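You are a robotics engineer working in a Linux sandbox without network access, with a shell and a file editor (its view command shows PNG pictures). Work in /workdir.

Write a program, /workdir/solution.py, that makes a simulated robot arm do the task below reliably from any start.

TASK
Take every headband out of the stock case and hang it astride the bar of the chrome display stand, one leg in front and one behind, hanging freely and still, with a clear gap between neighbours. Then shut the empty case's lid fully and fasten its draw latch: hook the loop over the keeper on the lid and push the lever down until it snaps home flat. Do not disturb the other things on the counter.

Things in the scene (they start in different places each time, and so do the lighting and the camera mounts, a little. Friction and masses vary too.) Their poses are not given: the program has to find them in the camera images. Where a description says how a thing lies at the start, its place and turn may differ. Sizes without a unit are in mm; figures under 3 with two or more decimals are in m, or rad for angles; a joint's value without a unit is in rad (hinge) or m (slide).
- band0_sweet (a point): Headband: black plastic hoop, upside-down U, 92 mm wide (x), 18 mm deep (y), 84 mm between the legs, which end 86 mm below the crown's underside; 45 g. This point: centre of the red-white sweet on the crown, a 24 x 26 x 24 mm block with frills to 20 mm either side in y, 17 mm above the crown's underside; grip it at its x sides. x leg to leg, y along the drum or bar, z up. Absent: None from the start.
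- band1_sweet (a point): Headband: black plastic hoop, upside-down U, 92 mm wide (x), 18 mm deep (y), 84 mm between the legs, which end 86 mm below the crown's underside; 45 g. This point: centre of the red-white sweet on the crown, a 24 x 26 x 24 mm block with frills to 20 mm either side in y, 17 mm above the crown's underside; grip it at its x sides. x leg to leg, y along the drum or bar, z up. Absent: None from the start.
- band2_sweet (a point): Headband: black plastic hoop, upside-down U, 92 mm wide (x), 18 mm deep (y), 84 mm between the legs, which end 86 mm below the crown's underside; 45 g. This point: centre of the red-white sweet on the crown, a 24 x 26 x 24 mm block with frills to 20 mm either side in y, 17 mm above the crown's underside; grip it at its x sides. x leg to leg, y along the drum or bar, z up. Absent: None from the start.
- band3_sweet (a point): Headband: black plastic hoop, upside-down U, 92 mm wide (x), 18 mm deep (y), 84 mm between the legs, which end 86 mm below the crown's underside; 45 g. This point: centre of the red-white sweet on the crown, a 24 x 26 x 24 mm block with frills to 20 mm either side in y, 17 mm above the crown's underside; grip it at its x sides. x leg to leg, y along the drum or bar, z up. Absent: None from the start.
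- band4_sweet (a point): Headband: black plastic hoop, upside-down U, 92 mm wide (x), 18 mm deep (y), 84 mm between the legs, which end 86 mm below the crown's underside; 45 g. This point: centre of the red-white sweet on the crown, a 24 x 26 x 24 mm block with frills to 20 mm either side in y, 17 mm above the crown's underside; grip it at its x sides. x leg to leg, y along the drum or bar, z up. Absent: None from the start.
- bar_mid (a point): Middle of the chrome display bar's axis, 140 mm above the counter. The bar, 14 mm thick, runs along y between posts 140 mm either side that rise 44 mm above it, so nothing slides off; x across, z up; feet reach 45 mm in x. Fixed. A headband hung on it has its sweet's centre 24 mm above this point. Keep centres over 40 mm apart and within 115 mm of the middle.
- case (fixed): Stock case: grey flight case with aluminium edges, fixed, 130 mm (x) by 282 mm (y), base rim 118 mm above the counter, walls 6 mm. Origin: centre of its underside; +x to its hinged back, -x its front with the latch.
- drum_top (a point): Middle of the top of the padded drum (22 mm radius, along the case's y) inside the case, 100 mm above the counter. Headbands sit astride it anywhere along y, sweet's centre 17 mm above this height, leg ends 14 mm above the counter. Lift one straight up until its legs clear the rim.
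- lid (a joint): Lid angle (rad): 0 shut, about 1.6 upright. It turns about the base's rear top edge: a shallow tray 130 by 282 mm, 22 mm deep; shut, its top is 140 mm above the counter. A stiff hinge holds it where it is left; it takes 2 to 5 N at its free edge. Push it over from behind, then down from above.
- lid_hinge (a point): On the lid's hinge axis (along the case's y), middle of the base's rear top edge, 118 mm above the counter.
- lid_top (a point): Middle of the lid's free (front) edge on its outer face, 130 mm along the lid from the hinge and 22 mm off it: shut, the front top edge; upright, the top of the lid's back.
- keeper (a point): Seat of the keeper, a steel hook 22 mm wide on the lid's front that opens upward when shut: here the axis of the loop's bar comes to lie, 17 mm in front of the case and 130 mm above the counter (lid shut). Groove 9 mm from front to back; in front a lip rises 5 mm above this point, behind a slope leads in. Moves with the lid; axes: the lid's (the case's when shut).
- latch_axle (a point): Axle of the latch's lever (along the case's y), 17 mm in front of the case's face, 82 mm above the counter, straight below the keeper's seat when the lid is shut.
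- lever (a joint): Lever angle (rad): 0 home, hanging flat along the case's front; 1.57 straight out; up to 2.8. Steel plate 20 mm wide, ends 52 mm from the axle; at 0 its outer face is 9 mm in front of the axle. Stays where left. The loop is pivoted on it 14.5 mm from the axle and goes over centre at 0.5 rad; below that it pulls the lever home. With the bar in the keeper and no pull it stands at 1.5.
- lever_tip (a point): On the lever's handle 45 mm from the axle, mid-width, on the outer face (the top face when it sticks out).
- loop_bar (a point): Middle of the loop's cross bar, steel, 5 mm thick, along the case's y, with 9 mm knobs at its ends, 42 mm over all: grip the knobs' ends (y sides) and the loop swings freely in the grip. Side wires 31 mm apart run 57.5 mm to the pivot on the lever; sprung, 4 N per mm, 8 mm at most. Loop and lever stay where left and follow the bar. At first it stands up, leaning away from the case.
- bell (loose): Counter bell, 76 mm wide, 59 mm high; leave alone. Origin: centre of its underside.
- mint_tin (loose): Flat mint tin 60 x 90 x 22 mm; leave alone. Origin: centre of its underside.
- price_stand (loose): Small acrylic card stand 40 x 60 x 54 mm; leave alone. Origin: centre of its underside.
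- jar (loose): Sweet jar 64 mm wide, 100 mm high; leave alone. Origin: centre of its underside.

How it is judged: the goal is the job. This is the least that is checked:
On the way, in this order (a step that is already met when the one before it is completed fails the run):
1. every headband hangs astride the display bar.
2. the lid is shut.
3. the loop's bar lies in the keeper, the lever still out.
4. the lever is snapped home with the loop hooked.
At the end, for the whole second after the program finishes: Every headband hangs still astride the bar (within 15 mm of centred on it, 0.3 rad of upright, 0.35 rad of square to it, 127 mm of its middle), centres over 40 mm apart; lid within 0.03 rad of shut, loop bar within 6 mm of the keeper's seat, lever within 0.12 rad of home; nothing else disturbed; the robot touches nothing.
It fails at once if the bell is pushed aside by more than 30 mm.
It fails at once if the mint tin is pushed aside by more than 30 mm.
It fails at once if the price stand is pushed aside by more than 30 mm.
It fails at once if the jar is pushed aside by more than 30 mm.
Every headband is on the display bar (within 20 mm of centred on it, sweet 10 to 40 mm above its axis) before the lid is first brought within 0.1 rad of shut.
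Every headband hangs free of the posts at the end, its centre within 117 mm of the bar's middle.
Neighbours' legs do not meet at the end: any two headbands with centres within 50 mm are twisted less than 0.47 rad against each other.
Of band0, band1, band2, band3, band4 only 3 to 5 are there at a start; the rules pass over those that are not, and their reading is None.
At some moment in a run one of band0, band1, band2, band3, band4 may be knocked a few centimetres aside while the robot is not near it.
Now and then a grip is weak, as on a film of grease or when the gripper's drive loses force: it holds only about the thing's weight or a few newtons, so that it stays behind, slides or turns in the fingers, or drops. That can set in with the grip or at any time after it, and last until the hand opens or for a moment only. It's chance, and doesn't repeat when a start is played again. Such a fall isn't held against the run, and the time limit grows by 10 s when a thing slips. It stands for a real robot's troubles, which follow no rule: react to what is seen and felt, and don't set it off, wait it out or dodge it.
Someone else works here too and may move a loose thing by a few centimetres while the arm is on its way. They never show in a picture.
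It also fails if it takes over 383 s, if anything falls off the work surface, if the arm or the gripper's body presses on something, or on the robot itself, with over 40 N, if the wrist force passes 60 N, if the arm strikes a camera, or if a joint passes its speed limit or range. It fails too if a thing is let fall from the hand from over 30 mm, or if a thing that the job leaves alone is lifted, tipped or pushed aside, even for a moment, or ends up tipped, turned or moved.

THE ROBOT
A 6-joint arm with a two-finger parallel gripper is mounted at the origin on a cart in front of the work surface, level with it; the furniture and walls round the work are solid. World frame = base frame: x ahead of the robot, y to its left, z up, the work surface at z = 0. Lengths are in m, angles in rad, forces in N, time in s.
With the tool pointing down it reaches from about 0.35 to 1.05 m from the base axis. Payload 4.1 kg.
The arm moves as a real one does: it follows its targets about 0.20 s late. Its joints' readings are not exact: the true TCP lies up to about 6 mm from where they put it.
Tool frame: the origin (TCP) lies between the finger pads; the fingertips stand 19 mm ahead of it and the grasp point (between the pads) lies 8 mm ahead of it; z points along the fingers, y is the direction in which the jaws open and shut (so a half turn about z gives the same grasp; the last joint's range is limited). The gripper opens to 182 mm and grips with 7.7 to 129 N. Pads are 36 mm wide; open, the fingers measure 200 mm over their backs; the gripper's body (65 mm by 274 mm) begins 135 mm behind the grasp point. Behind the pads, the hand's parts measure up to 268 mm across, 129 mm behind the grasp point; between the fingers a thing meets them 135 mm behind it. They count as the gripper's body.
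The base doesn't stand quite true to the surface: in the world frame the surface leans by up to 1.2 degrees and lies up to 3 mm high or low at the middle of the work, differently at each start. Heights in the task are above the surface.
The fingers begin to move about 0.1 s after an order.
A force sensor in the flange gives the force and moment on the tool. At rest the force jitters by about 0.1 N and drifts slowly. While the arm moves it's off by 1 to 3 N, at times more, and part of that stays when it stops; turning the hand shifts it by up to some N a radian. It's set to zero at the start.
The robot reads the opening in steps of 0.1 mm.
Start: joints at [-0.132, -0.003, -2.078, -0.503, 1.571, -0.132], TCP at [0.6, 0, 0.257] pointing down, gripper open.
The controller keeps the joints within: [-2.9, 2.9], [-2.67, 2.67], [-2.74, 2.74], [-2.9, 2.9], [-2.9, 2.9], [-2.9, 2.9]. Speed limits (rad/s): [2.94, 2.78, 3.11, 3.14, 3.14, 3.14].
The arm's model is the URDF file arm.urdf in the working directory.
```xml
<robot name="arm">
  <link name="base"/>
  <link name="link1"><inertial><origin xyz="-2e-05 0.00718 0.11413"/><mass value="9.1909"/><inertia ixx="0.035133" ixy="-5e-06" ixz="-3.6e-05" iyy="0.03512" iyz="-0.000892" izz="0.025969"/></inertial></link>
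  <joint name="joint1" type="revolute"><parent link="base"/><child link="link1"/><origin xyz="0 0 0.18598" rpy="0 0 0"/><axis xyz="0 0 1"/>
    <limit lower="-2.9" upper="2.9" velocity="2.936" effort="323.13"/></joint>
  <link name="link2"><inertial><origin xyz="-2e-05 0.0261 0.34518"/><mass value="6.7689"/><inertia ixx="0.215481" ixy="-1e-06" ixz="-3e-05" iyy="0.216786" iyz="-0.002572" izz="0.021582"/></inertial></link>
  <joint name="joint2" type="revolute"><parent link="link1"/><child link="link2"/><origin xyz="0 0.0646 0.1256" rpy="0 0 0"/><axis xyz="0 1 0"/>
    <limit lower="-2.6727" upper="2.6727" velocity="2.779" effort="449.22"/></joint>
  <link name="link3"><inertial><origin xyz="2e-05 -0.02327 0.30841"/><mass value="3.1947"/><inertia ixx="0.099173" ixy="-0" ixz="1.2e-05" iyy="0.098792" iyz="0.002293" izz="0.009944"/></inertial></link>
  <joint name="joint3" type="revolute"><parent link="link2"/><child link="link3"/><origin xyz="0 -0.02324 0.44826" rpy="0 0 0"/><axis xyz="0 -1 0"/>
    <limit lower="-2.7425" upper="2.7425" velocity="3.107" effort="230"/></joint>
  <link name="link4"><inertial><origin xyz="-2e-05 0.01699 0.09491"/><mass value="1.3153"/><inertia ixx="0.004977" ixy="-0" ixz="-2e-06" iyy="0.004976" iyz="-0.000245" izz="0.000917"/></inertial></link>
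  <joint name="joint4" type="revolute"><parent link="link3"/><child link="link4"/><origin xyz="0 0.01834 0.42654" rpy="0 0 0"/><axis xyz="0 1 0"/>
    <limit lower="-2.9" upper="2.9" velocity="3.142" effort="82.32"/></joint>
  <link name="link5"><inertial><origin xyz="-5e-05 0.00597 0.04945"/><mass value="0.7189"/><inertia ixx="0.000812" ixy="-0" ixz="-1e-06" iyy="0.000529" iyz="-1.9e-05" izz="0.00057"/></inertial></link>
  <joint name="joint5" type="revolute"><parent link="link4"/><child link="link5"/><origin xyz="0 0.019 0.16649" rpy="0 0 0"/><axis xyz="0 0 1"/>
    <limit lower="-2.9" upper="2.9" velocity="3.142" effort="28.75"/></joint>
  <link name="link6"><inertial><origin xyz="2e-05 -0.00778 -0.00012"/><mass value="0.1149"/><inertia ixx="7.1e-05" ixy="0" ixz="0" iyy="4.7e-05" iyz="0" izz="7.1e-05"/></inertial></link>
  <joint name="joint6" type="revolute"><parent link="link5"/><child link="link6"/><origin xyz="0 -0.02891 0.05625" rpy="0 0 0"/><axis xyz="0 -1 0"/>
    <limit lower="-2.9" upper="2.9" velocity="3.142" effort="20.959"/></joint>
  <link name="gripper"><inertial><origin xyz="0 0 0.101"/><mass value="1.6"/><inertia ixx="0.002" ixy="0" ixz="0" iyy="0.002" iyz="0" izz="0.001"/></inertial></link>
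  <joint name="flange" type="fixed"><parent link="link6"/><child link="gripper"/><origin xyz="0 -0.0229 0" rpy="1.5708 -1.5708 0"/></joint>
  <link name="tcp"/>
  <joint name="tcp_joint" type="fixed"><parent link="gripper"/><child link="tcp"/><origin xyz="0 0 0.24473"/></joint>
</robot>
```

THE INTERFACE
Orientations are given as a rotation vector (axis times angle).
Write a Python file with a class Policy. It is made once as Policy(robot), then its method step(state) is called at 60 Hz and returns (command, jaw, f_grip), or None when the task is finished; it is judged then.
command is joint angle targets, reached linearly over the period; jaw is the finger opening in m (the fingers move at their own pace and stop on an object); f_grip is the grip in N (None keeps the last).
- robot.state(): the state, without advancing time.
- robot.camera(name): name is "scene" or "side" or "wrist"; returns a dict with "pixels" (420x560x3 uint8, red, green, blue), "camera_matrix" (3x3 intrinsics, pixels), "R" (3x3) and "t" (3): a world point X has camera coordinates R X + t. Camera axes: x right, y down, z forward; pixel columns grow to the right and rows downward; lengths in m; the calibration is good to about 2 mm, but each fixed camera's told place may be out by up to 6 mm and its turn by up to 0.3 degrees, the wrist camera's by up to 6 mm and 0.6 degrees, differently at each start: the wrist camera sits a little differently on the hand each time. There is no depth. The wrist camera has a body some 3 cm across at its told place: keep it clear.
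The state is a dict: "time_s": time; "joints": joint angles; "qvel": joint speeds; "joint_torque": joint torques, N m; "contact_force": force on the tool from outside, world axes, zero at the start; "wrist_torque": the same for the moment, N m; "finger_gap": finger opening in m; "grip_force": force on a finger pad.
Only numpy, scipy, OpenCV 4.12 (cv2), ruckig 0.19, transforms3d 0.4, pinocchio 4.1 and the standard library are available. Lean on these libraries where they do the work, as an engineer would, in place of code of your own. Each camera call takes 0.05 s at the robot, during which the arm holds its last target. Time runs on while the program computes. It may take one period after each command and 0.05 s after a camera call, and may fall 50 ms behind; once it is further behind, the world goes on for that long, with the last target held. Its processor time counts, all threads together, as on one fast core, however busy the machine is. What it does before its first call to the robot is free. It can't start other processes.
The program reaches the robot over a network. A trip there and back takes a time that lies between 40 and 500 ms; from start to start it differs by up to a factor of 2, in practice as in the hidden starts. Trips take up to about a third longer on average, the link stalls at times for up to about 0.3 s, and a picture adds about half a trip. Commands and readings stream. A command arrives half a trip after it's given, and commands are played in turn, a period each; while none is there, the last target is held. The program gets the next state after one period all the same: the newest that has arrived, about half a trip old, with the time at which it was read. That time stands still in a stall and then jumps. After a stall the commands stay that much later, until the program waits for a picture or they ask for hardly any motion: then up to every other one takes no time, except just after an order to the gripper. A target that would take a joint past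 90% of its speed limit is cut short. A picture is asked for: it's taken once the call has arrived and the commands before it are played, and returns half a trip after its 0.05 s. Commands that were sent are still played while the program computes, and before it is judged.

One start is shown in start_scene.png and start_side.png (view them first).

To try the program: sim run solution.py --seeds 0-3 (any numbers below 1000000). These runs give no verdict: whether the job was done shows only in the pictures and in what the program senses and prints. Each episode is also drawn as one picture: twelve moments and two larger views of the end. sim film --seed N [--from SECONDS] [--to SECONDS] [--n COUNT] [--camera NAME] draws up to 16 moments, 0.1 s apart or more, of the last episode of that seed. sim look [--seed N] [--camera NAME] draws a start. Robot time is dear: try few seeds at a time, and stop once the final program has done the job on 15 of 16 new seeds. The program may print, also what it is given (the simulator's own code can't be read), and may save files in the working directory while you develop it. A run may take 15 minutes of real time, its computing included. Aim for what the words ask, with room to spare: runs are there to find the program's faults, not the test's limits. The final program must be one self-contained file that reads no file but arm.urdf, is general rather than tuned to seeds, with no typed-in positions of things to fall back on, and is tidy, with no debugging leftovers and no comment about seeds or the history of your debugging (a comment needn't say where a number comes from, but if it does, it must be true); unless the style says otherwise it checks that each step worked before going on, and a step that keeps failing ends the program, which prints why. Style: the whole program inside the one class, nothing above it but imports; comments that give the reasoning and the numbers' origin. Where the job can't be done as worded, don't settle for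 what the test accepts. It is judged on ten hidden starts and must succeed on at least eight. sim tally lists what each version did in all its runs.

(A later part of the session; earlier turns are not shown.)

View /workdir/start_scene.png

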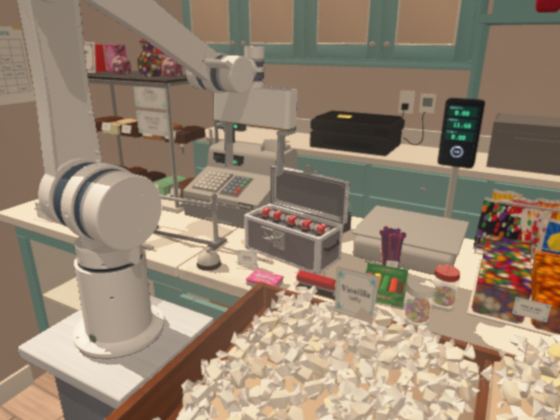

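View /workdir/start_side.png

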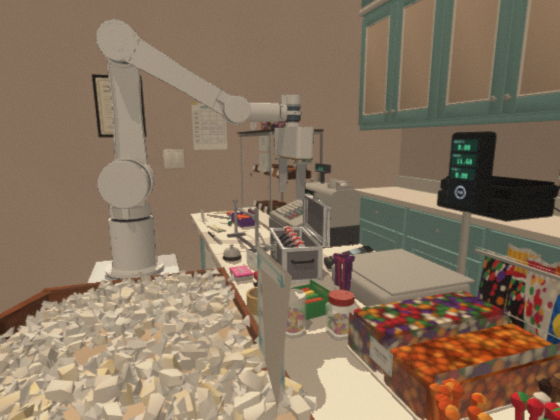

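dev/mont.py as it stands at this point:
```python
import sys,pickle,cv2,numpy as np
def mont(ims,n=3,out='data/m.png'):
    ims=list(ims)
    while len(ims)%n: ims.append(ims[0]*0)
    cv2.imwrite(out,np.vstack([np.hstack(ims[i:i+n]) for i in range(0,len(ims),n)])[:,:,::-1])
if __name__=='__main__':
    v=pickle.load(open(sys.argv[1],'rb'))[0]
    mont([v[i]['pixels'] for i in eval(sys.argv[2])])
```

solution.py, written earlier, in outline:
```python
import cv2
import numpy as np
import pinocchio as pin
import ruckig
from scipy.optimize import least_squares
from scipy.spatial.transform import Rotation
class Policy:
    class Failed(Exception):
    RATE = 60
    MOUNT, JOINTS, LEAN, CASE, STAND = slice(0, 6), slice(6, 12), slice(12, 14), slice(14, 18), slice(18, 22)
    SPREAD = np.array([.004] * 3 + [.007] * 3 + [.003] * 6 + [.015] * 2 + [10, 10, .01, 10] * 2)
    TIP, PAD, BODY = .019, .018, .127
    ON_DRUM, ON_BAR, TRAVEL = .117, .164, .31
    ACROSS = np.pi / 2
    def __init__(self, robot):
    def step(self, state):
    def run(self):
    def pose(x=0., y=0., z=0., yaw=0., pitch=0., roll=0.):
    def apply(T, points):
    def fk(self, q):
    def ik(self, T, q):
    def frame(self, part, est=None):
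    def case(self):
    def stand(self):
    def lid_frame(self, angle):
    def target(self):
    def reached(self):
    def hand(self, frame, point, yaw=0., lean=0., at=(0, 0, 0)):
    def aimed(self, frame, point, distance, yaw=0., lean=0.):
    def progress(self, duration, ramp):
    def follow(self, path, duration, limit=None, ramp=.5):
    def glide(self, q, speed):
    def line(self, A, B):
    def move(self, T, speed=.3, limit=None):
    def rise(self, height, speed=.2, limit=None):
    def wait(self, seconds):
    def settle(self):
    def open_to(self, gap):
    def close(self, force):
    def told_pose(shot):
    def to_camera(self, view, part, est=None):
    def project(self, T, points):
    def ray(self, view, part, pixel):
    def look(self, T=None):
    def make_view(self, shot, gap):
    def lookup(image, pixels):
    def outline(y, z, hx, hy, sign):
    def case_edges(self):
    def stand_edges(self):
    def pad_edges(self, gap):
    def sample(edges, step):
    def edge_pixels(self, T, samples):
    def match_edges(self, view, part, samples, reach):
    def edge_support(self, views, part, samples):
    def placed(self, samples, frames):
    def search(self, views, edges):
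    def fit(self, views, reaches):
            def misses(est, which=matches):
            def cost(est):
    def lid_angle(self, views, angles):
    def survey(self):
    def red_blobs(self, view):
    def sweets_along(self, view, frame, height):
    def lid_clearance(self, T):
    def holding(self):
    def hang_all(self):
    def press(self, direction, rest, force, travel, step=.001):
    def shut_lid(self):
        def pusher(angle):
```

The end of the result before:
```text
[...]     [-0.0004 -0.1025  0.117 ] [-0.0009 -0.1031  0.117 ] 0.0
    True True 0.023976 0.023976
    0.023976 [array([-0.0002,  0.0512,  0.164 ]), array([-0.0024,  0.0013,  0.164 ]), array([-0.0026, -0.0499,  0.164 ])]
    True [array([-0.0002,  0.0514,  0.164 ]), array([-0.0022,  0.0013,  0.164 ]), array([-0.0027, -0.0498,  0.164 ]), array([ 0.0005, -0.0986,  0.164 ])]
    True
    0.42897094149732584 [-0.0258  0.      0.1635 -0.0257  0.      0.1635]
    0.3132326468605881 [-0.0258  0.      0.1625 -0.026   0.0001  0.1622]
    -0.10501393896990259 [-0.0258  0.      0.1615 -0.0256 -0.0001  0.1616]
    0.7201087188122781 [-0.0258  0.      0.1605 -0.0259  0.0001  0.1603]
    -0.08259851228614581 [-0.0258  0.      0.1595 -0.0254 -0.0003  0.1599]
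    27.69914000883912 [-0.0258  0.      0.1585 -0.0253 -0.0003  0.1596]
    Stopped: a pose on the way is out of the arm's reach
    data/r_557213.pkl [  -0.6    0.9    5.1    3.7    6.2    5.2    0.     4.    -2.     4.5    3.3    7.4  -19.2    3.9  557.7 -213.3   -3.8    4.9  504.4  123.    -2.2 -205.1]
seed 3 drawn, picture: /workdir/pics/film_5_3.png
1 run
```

View /workdir/pics/film_5_3.png

```bash
cd /workdir; cat > dev/lib.py <<'E'
import pickle,cv2,sys,time,numpy as np
sys.path[:0]=['dev','.'];from mont import mont;from solution import *
np.set_printoptions(precision=1,suppress=True,linewidth=190);cv2.setNumThreads(1)
def load(f):
    V,L,d=pickle.load(open(f,'rb'))
    class R:
        def state(s): return L[0][0]
        def camera(s,n): return V[0]['shot']
    s=Policy(R());s.__dict__.update(d);W=[]
    for v in V: s.q=v['q'];W.append(s.make_view(v['shot'],v['gap']));W[-1].update(who=v['who'],t=v['t'])
    return s,W,L
def trace(s,L,a,b,n=6):
    for st,q,j,w in [l for l in L if a<=l[0]['time_s']<=b][::n]:
        s.q=q;s.state=st;C=np.linalg.inv(s.case)
        print('%.2f'%st['time_s'],(C@s.target)[:3,3]*1e3,(C@s.reached)[:3,3]*1e3,C[:3,:3]@st['contact_force'],'%.1f %.1f'%(st['finger_gap']*1e3,st['grip_force']),w)
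E
cat > dev/t.py <<'E'
from lib import *
s,W,L=load('data/r_557213.pkl')
print([(i,round(w['t'])) for i,w in enumerate(W)])
t=[l[0]['time_s'] for l in L if np.linalg.norm(l[0]['contact_force'])>8];print(np.unique(np.round(t)))
trace(s,L,t[0]-1.5,t[0]+3)
trace(s,L,122,131,15)
mont([W[i]['rgb'] for i in (19,20,21,22,25,32,33,34,35,36)],3)
E
python3 dev/t.py
```

View /workdir/data/m.png

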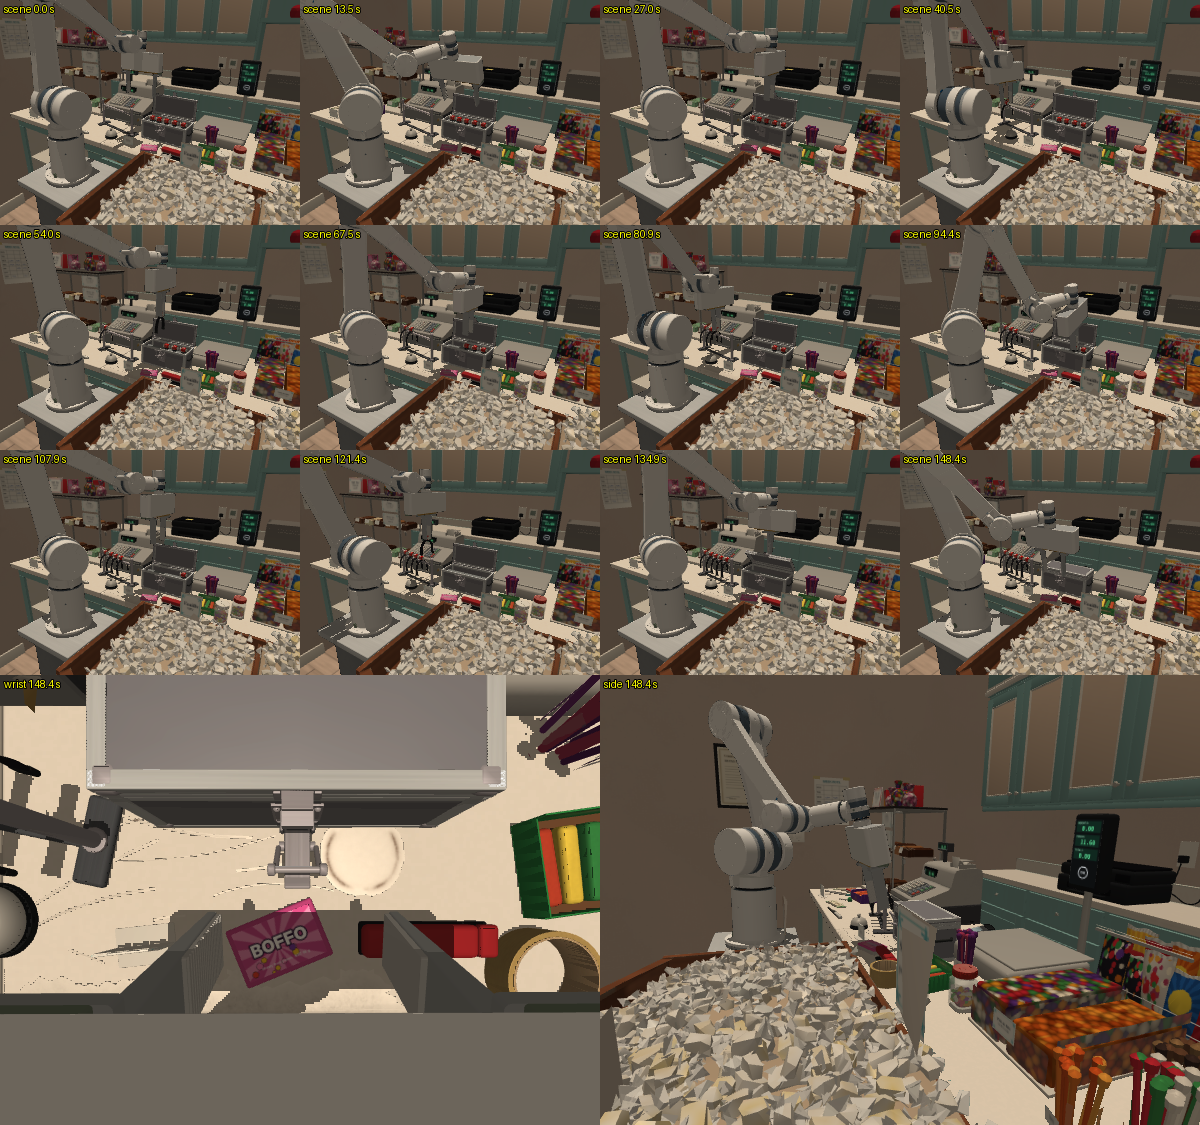

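```text
[(0, 2), (1, 4), (2, 6), (3, 11), (4, 13), (5, 16), (6, 19), (7, 22), (8, 26), (9, 28), (10, 34), (11, 37), (12, 42), (13, 45), (14, 48), (15, 54), (16, 57), (17, 63), (18, 66), (19, 69), (20, 76), (21, 78), (22, 84), (23, 87), (24, 89), (25, 97), (26, 100), (27, 106), (28, 109), (29, 111), (30, 118), (31, 121), (32, 128), (33, 146)]
[ 72.  73.  93.  94.  95. 143. 144.]
70.92 [ -6.4   4.  130.3] [ -6.8   4.2 130.8] [-1.4  0.1 -0.7] 52.1 0.0 hang_all/settle/wait
71.03 [ -6.4   4.  130.3] [ -6.6   4.1 130.2] [-1.7 -0.1 -0.3] 52.1 0.0 hang_all/settle/wait
71.11 [ -6.4   4.  130.3] [ -6.4   4.  130.5] [-1.6 -0.3 -0.3] 52.1 0.0 hang_all/settle/wait
71.22 [ -6.4   4.  130.3] [ -6.2   3.9 130.6] [-1.7 -0.2 -0.1] 52.1 0.0 hang_all/close
71.32 [ -6.4   4.  130.3] [ -6.2   3.9 130.7] [-1.8 -0.2 -0.2] 52.1 0.0 hang_all/close
71.39 [ -6.4   4.  130.3] [ -6.2   3.9 130.7] [-1.7 -0.2 -0.4] 52.1 0.0 hang_all/close
71.52 [ -6.4   4.  130.3] [ -6.2   3.9 130.7] [-1.6 -0.2 -0.3] 49.2 0.0 hang_all/close
71.62 [ -6.4   4.  130.3] [ -6.2   3.9 130.7] [-1.4  0.  -0.3] 26.9 0.1 hang_all/close
71.72 [ -6.4   4.  130.3] [ -6.2   3.9 130.7] [-1.5 -0.   0.3] 25.8 19.1 hang_all/close
71.79 [ -6.4   4.  130.3] [ -6.2   3.9 130.7] [-1.5 -0.1  0.6] 25.8 19.1 hang_all/close
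71.79 [ -6.4   4.  130.3] [ -6.2   3.9 130.7] [-1.5 -0.1  0.6] 25.8 19.1 hang_all/close
72.03 [ -6.3   4.  130.4] [ -6.1   3.9 130.5] [-2.8  0.5  5.1] 25.8 19.3 hang_all/move/follow/glide
72.13 [ -6.    4.  131.9] [ -6.1   3.9 130.5] [-2.7  0.3  5.2] 25.8 19.3 hang_all/move/follow/glide
72.23 [ -5.3   4.  135. ] [ -6.1   3.9 130.5] [-2.9  0.4  5.1] 25.8 19.3 hang_all/move/follow/glide
72.33 [ -4.5   4.  138.5] [ -6.1   3.9 130.5] [-2.7  0.3  5.1] 25.8 19.3 hang_all/move/follow/glide
72.43 [ -3.8   4.  140.9] [ -6.2   4.  130.3] [ 2.  -2.2 15.5] 25.8 19.4 hang_all/move/follow/glide
72.53 [ -4.1   3.7 137.4] [ -7.8   4.6 129. ] [ 0.1 -3.1 19.8] 25.0 19.9 hang_all/move/follow/glide
72.62 [ -4.7   3.7 134.4] [ -9.2   4.2 129.4] [3.3 2.2 6.3] 24.8 19.4 hang_all/move/follow/glide
72.72 [ -5.6   3.8 131.8] [-10.2   2.9 131. ] [-1.7  0.7 -0.7] 24.6 19.6 hang_all/move/follow/glide
72.83 [ -6.2   4.  130.3] [ -8.3   1.9 134.3] [-0.6 -0.6  0.5] 24.6 19.6 hang_all/move/follow/settle/wait
72.92 [ -6.2   4.  130.3] [ -5.4   0.4 137.1] [-2.7 -0.4  0.3] 24.6 19.6 hang_all/move/follow/settle/wait
73.03 [ -6.2   4.  130.3] [ -2.4  -0.1 138.4] [-0.8 -1.1 -0.2] 24.6 19.6 hang_all/move/follow/settle/wait
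73.12 [ -6.2   4.  130.3] [ -2.8   3.4 135.3] [-1.7 -1.1 -0.9] 24.6 19.6 hang_all/move/follow/settle/wait
73.18 [ -6.2   4.  130.3] [ -4.    5.4 132.6] [-2.1 -0.3 -1.6] 24.6 19.6 hang_all/move/follow/settle/wait
73.33 [ -6.2   4.  130.3] [ -4.9   5.4 131.1] [-1.8 -1.  -0.6] 24.6 19.6 hang_all/move/follow/settle/wait
73.42 [ -6.2   4.  130.3] [ -5.1   4.5 131.3] [-2.1 -0.3 -1.3] 24.6 19.6 hang_all/move/follow/settle
73.53 [ -6.2   4.  130.3] [ -5.4   4.  131.2] [-1.7 -0.4 -0.7] 24.6 19.6 hang_all/move/follow/settle
73.58 [ -6.2   4.  130.3] [ -5.7   3.9 131. ] [-1.7 -0.6 -0.6] 24.6 19.6 hang_all/move/follow/settle
73.72 [ -6.2   4.  130.8] [ -6.    3.9 130.6] [-1.8 -0.2 -0.7] 24.6 19.6 hang_all/rise/move/follow/glide
73.81 [ -6.2   4.  134.4] [ -6.1   3.8 130.5] [-1.8  0.2 -0.8] 24.6 19.6 hang_all/rise/move/follow/glide
73.92 [ -6.3   4.  144.1] [ -6.2   3.9 130.4] [-1.8  0.1 -0.7] 24.6 19.6 hang_all/rise/move/follow/glide
74.03 [ -6.2   4.  160.1] [ -6.2   3.9 130.4] [-1.7 -0.1 -0.8] 24.6 19.6 hang_all/rise/move/follow/glide
74.12 [ -6.2   4.  179.2] [ -6.3   3.9 130.9] [-1.  -0.2 -0.4] 24.6 19.6 hang_all/rise/move/follow/glide
74.22 [ -6.2   4.  199. ] [ -9.2   5.6 133.7] [-1.4  0.  -3.2] 24.6 19.6 hang_all/rise/move/follow/glide
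74.33 [ -6.2   4.  218.8] [-11.7   7.2 143.2] [-1.5  0.9 -2.1] 24.6 19.6 hang_all/rise/move/follow/glide
74.42 [ -6.2   4.  238.6] [-11.9   7.4 157.1] [-2.6 -0.1 -2.8] 24.6 19.6 hang_all/rise/move/follow/glide
74.52 [ -6.2   4.  258.4] [-11.1   6.8 175.9] [-1.9 -0.1 -1.1] 24.6 19.6 hang_all/rise/move/follow/glide
74.62 [ -6.2   4.  278. ] [-10.4   6.4 197.3] [-1.2 -0.9 -0.7] 24.6 19.6 hang_all/rise/move/follow/glide
74.73 [ -6.3   4.  295.4] [-10.    6.1 218.5] [-1.7 -0.3 -0.6] 24.6 19.6 hang_all/rise/move/follow/glide
74.80 [ -6.3   4.  307.4] [ -9.9   6.  231. ] [-1.6  0.  -1.2] 24.6 19.6 hang_all/rise/move/follow/glide
74.92 [ -6.2   4.  312.7] [ -9.8   5.9 254.6] [-0.7 -0.1 -2.1] 24.6 19.6 hang_all/rise/move/follow/glide
75.01 [ -6.2   4.  313.9] [ -9.5   5.7 270.5] [-1.7  0.2 -0.9] 24.6 19.6 hang_all/rise/move/follow/glide
75.10 [ -6.2   4.  313.9] [ -9.    5.4 286.3] [-1.6  0.  -1.5] 24.6 19.6 hang_all/look/settle/wait
75.22 [ -6.2   4.  313.9] [ -8.6   5.1 301.1] [-1.7 -0.  -0. ] 24.6 19.6 hang_all/look/settle/wait
75.31 [ -6.2   4.  313.9] [ -8.2   4.9 306.4] [-2.3 -0.6 -0.7] 24.6 19.6 hang_all/look/settle/wait
122.01 [-72.4 238.8 277.7] [-73.6 239.  310.6] [-0.7  0.7  0.1] 24.0 20.0 hang_all/move/follow/glide
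122.24 [-72.4 238.8 240.4] [-72.6 238.8 296.8] [-0.4 -0.3  0.1] 24.0 20.0 hang_all/move/follow/glide
122.50 [-72.4 238.8 207.2] [-73.  238.9 260.3] [-0.7  1.1 -0.3] 24.0 20.0 hang_all/move/follow/glide
122.75 [-72.4 238.8 198.3] [-73.3 238.9 223.6] [-1.8 -0.  -0. ] 24.0 20.0 hang_all/move/follow/glide
123.00 [-72.4 238.8 196.9] [-74.1 239.  200.7] [-1.7  0.8 -1.2] 24.0 20.0 hang_all/move/follow/glide
123.25 [-72.4 238.8 192.1] [-72.1 238.8 198.9] [-1.5  0.1 -0.7] 24.0 20.0 hang_all/move/follow/glide
123.48 [-72.4 238.8 187.2] [-72.2 238.8 195.1] [-1.7 -0.2 -0.5] 24.0 20.0 hang_all/move/follow/glide
123.75 [-72.4 238.8 182.2] [-72.4 238.8 190. ] [-2.4  0.6 -0.9] 24.0 20.0 hang_all/move/follow/glide
124.00 [-72.4 238.8 178.4] [-72.4 238.8 185.1] [-1.4 -0.1 -0.8] 24.0 20.0 hang_all/move/follow/glide
124.25 [-72.4 238.8 178.3] [-72.4 238.8 180.2] [-1.3  0.4 -0.5] 24.0 20.0 hang_all/settle/wait
124.49 [-72.4 238.8 178.3] [-72.5 238.8 178.3] [-1.4 -0.1 -0.5] 24.0 20.0 hang_all/settle/wait
124.76 [-72.4 238.8 178.3] [-72.3 238.8 178.4] [-1.5 -0.  -0.5] 24.0 20.0 hang_all/open_to
124.99 [-72.4 238.8 178.3] [-72.3 238.8 178.4] [-1.7  0.1  0.1] 30.9 0.0 hang_all/open_to
125.25 [-72.4 238.8 178.8] [-72.3 238.8 178.4] [-1.5  0.1  0. ] 59.7 0.0 hang_all/rise/move/follow/glide
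125.50 [-72.4 238.8 200. ] [-72.3 238.8 178.4] [-1.5  0.1  0.1] 60.1 0.0 hang_all/rise/move/follow/glide
125.75 [-72.4 238.8 248. ] [-73.9 239.  178. ] [-0.2  0.5 -0.8] 60.1 0.0 hang_all/rise/move/follow/glide
126.00 [-72.4 238.8 295.3] [-77.3 239.6 202.8] [-0.7 -0.5 -1.4] 60.1 0.0 hang_all/rise/move/follow/glide
126.25 [-72.4 238.8 314. ] [-75.4 239.6 251.5] [-1.8 -0.3 -1.4] 60.1 0.0 hang_all/rise/move/follow/glide
126.48 [-72.4 238.8 314.3] [-74.  239.7 292.8] [-2.5  1.  -0.2] 60.1 0.0 hang_all/look/settle/wait
126.75 [-72.4 238.8 314.3] [-73.3 239.7 310.5] [-1.2  0.4  0.4] 60.1 0.0 hang_all/look/settle/wait
126.99 [-72.4 238.8 314.3] [-72.9 239.7 312.9] [-2.3 -0.  -0.6] 60.1 0.0 hang_all/look/settle
127.23 [-72.4 238.8 314.3] [-72.5 239.7 314. ] [-1.7  0.  -0.6] 60.1 0.0 hang_all/look/settle
127.49 [-72.4 238.8 314.3] [-72.4 239.7 314.2] [-2.1 -0.  -0.7] 60.1 0.0 hang_all/look/settle
127.76 [-72.4 238.8 314.3] [-72.4 239.6 314.3] [-1.7  0.2 -0.5] 60.1 0.0 hang_all/look/settle
128.28 [-71.6 237.8 314.4] [-72.4 239.6 314.3] [-1.8  0.1 -0.6] 60.1 0.0 shut_lid/move/follow/glide
128.54 [-48.6 211.  314.9] [-72.4 238.6 314.3] [-1.9  0.5 -0.6] 51.5 0.0 shut_lid/move/follow/glide
128.78 [ -1.4 155.6 316. ] [-67.2 231.2 316.6] [-2.7  1.5 -1. ] 3.1 0.0 shut_lid/move/follow/glide
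129.03 [ 47.1  98.7 317.1] [-31.9 189.8 316.9] [-1.6  1.1 -2.5] 0.4 0.0 shut_lid/move/follow/glide
129.28 [ 95.4  42.  318.3] [ 15.4 133.7 317.7] [-0.2  1.   0.3] 0.4 0.0 shut_lid/move/follow/glide
129.54 [127.8   4.  319. ] [ 65.4  74.6 319.2] [ 0.2  0.6 -0.6] 0.4 0.0 shut_lid/move/follow/glide
129.78 [130.9   0.3 318.9] [109.5  24.  322. ] [ 0.3 -0.9 -0.7] 0.4 0.0 shut_lid/move/follow/glide
130.03 [130.7   0.3 305.8] [128.9   0.  321.3] [ 0.3 -0.7  0.1] 0.4 0.0 shut_lid/move/follow/glide
130.28 [130.3   0.2 285.8] [131.   -1.4 317.5] [-0.2 -0.2 -0.3] 0.4 0.0 shut_lid/move/follow/glide
130.53 [129.9   0.1 265.8] [130.9  -0.5 296.6] [ 0.3 -0.1  0. ] 0.4 0.0 shut_lid/move/follow/glide
130.78 [129.5   0.  246. ] [130.3  -0.1 277.4] [-0.2  0.2 -0.3] 0.4 0.0 shut_lid/move/follow/glide
Traceback (most recent call last):
  File "/workdir/dev/t.py", line 7, in <module>
    mont([W[i]['rgb'] for i in (19,20,21,22,25,32,33,34,35,36)],3)
          ~^^^
IndexError: list index out of range
```

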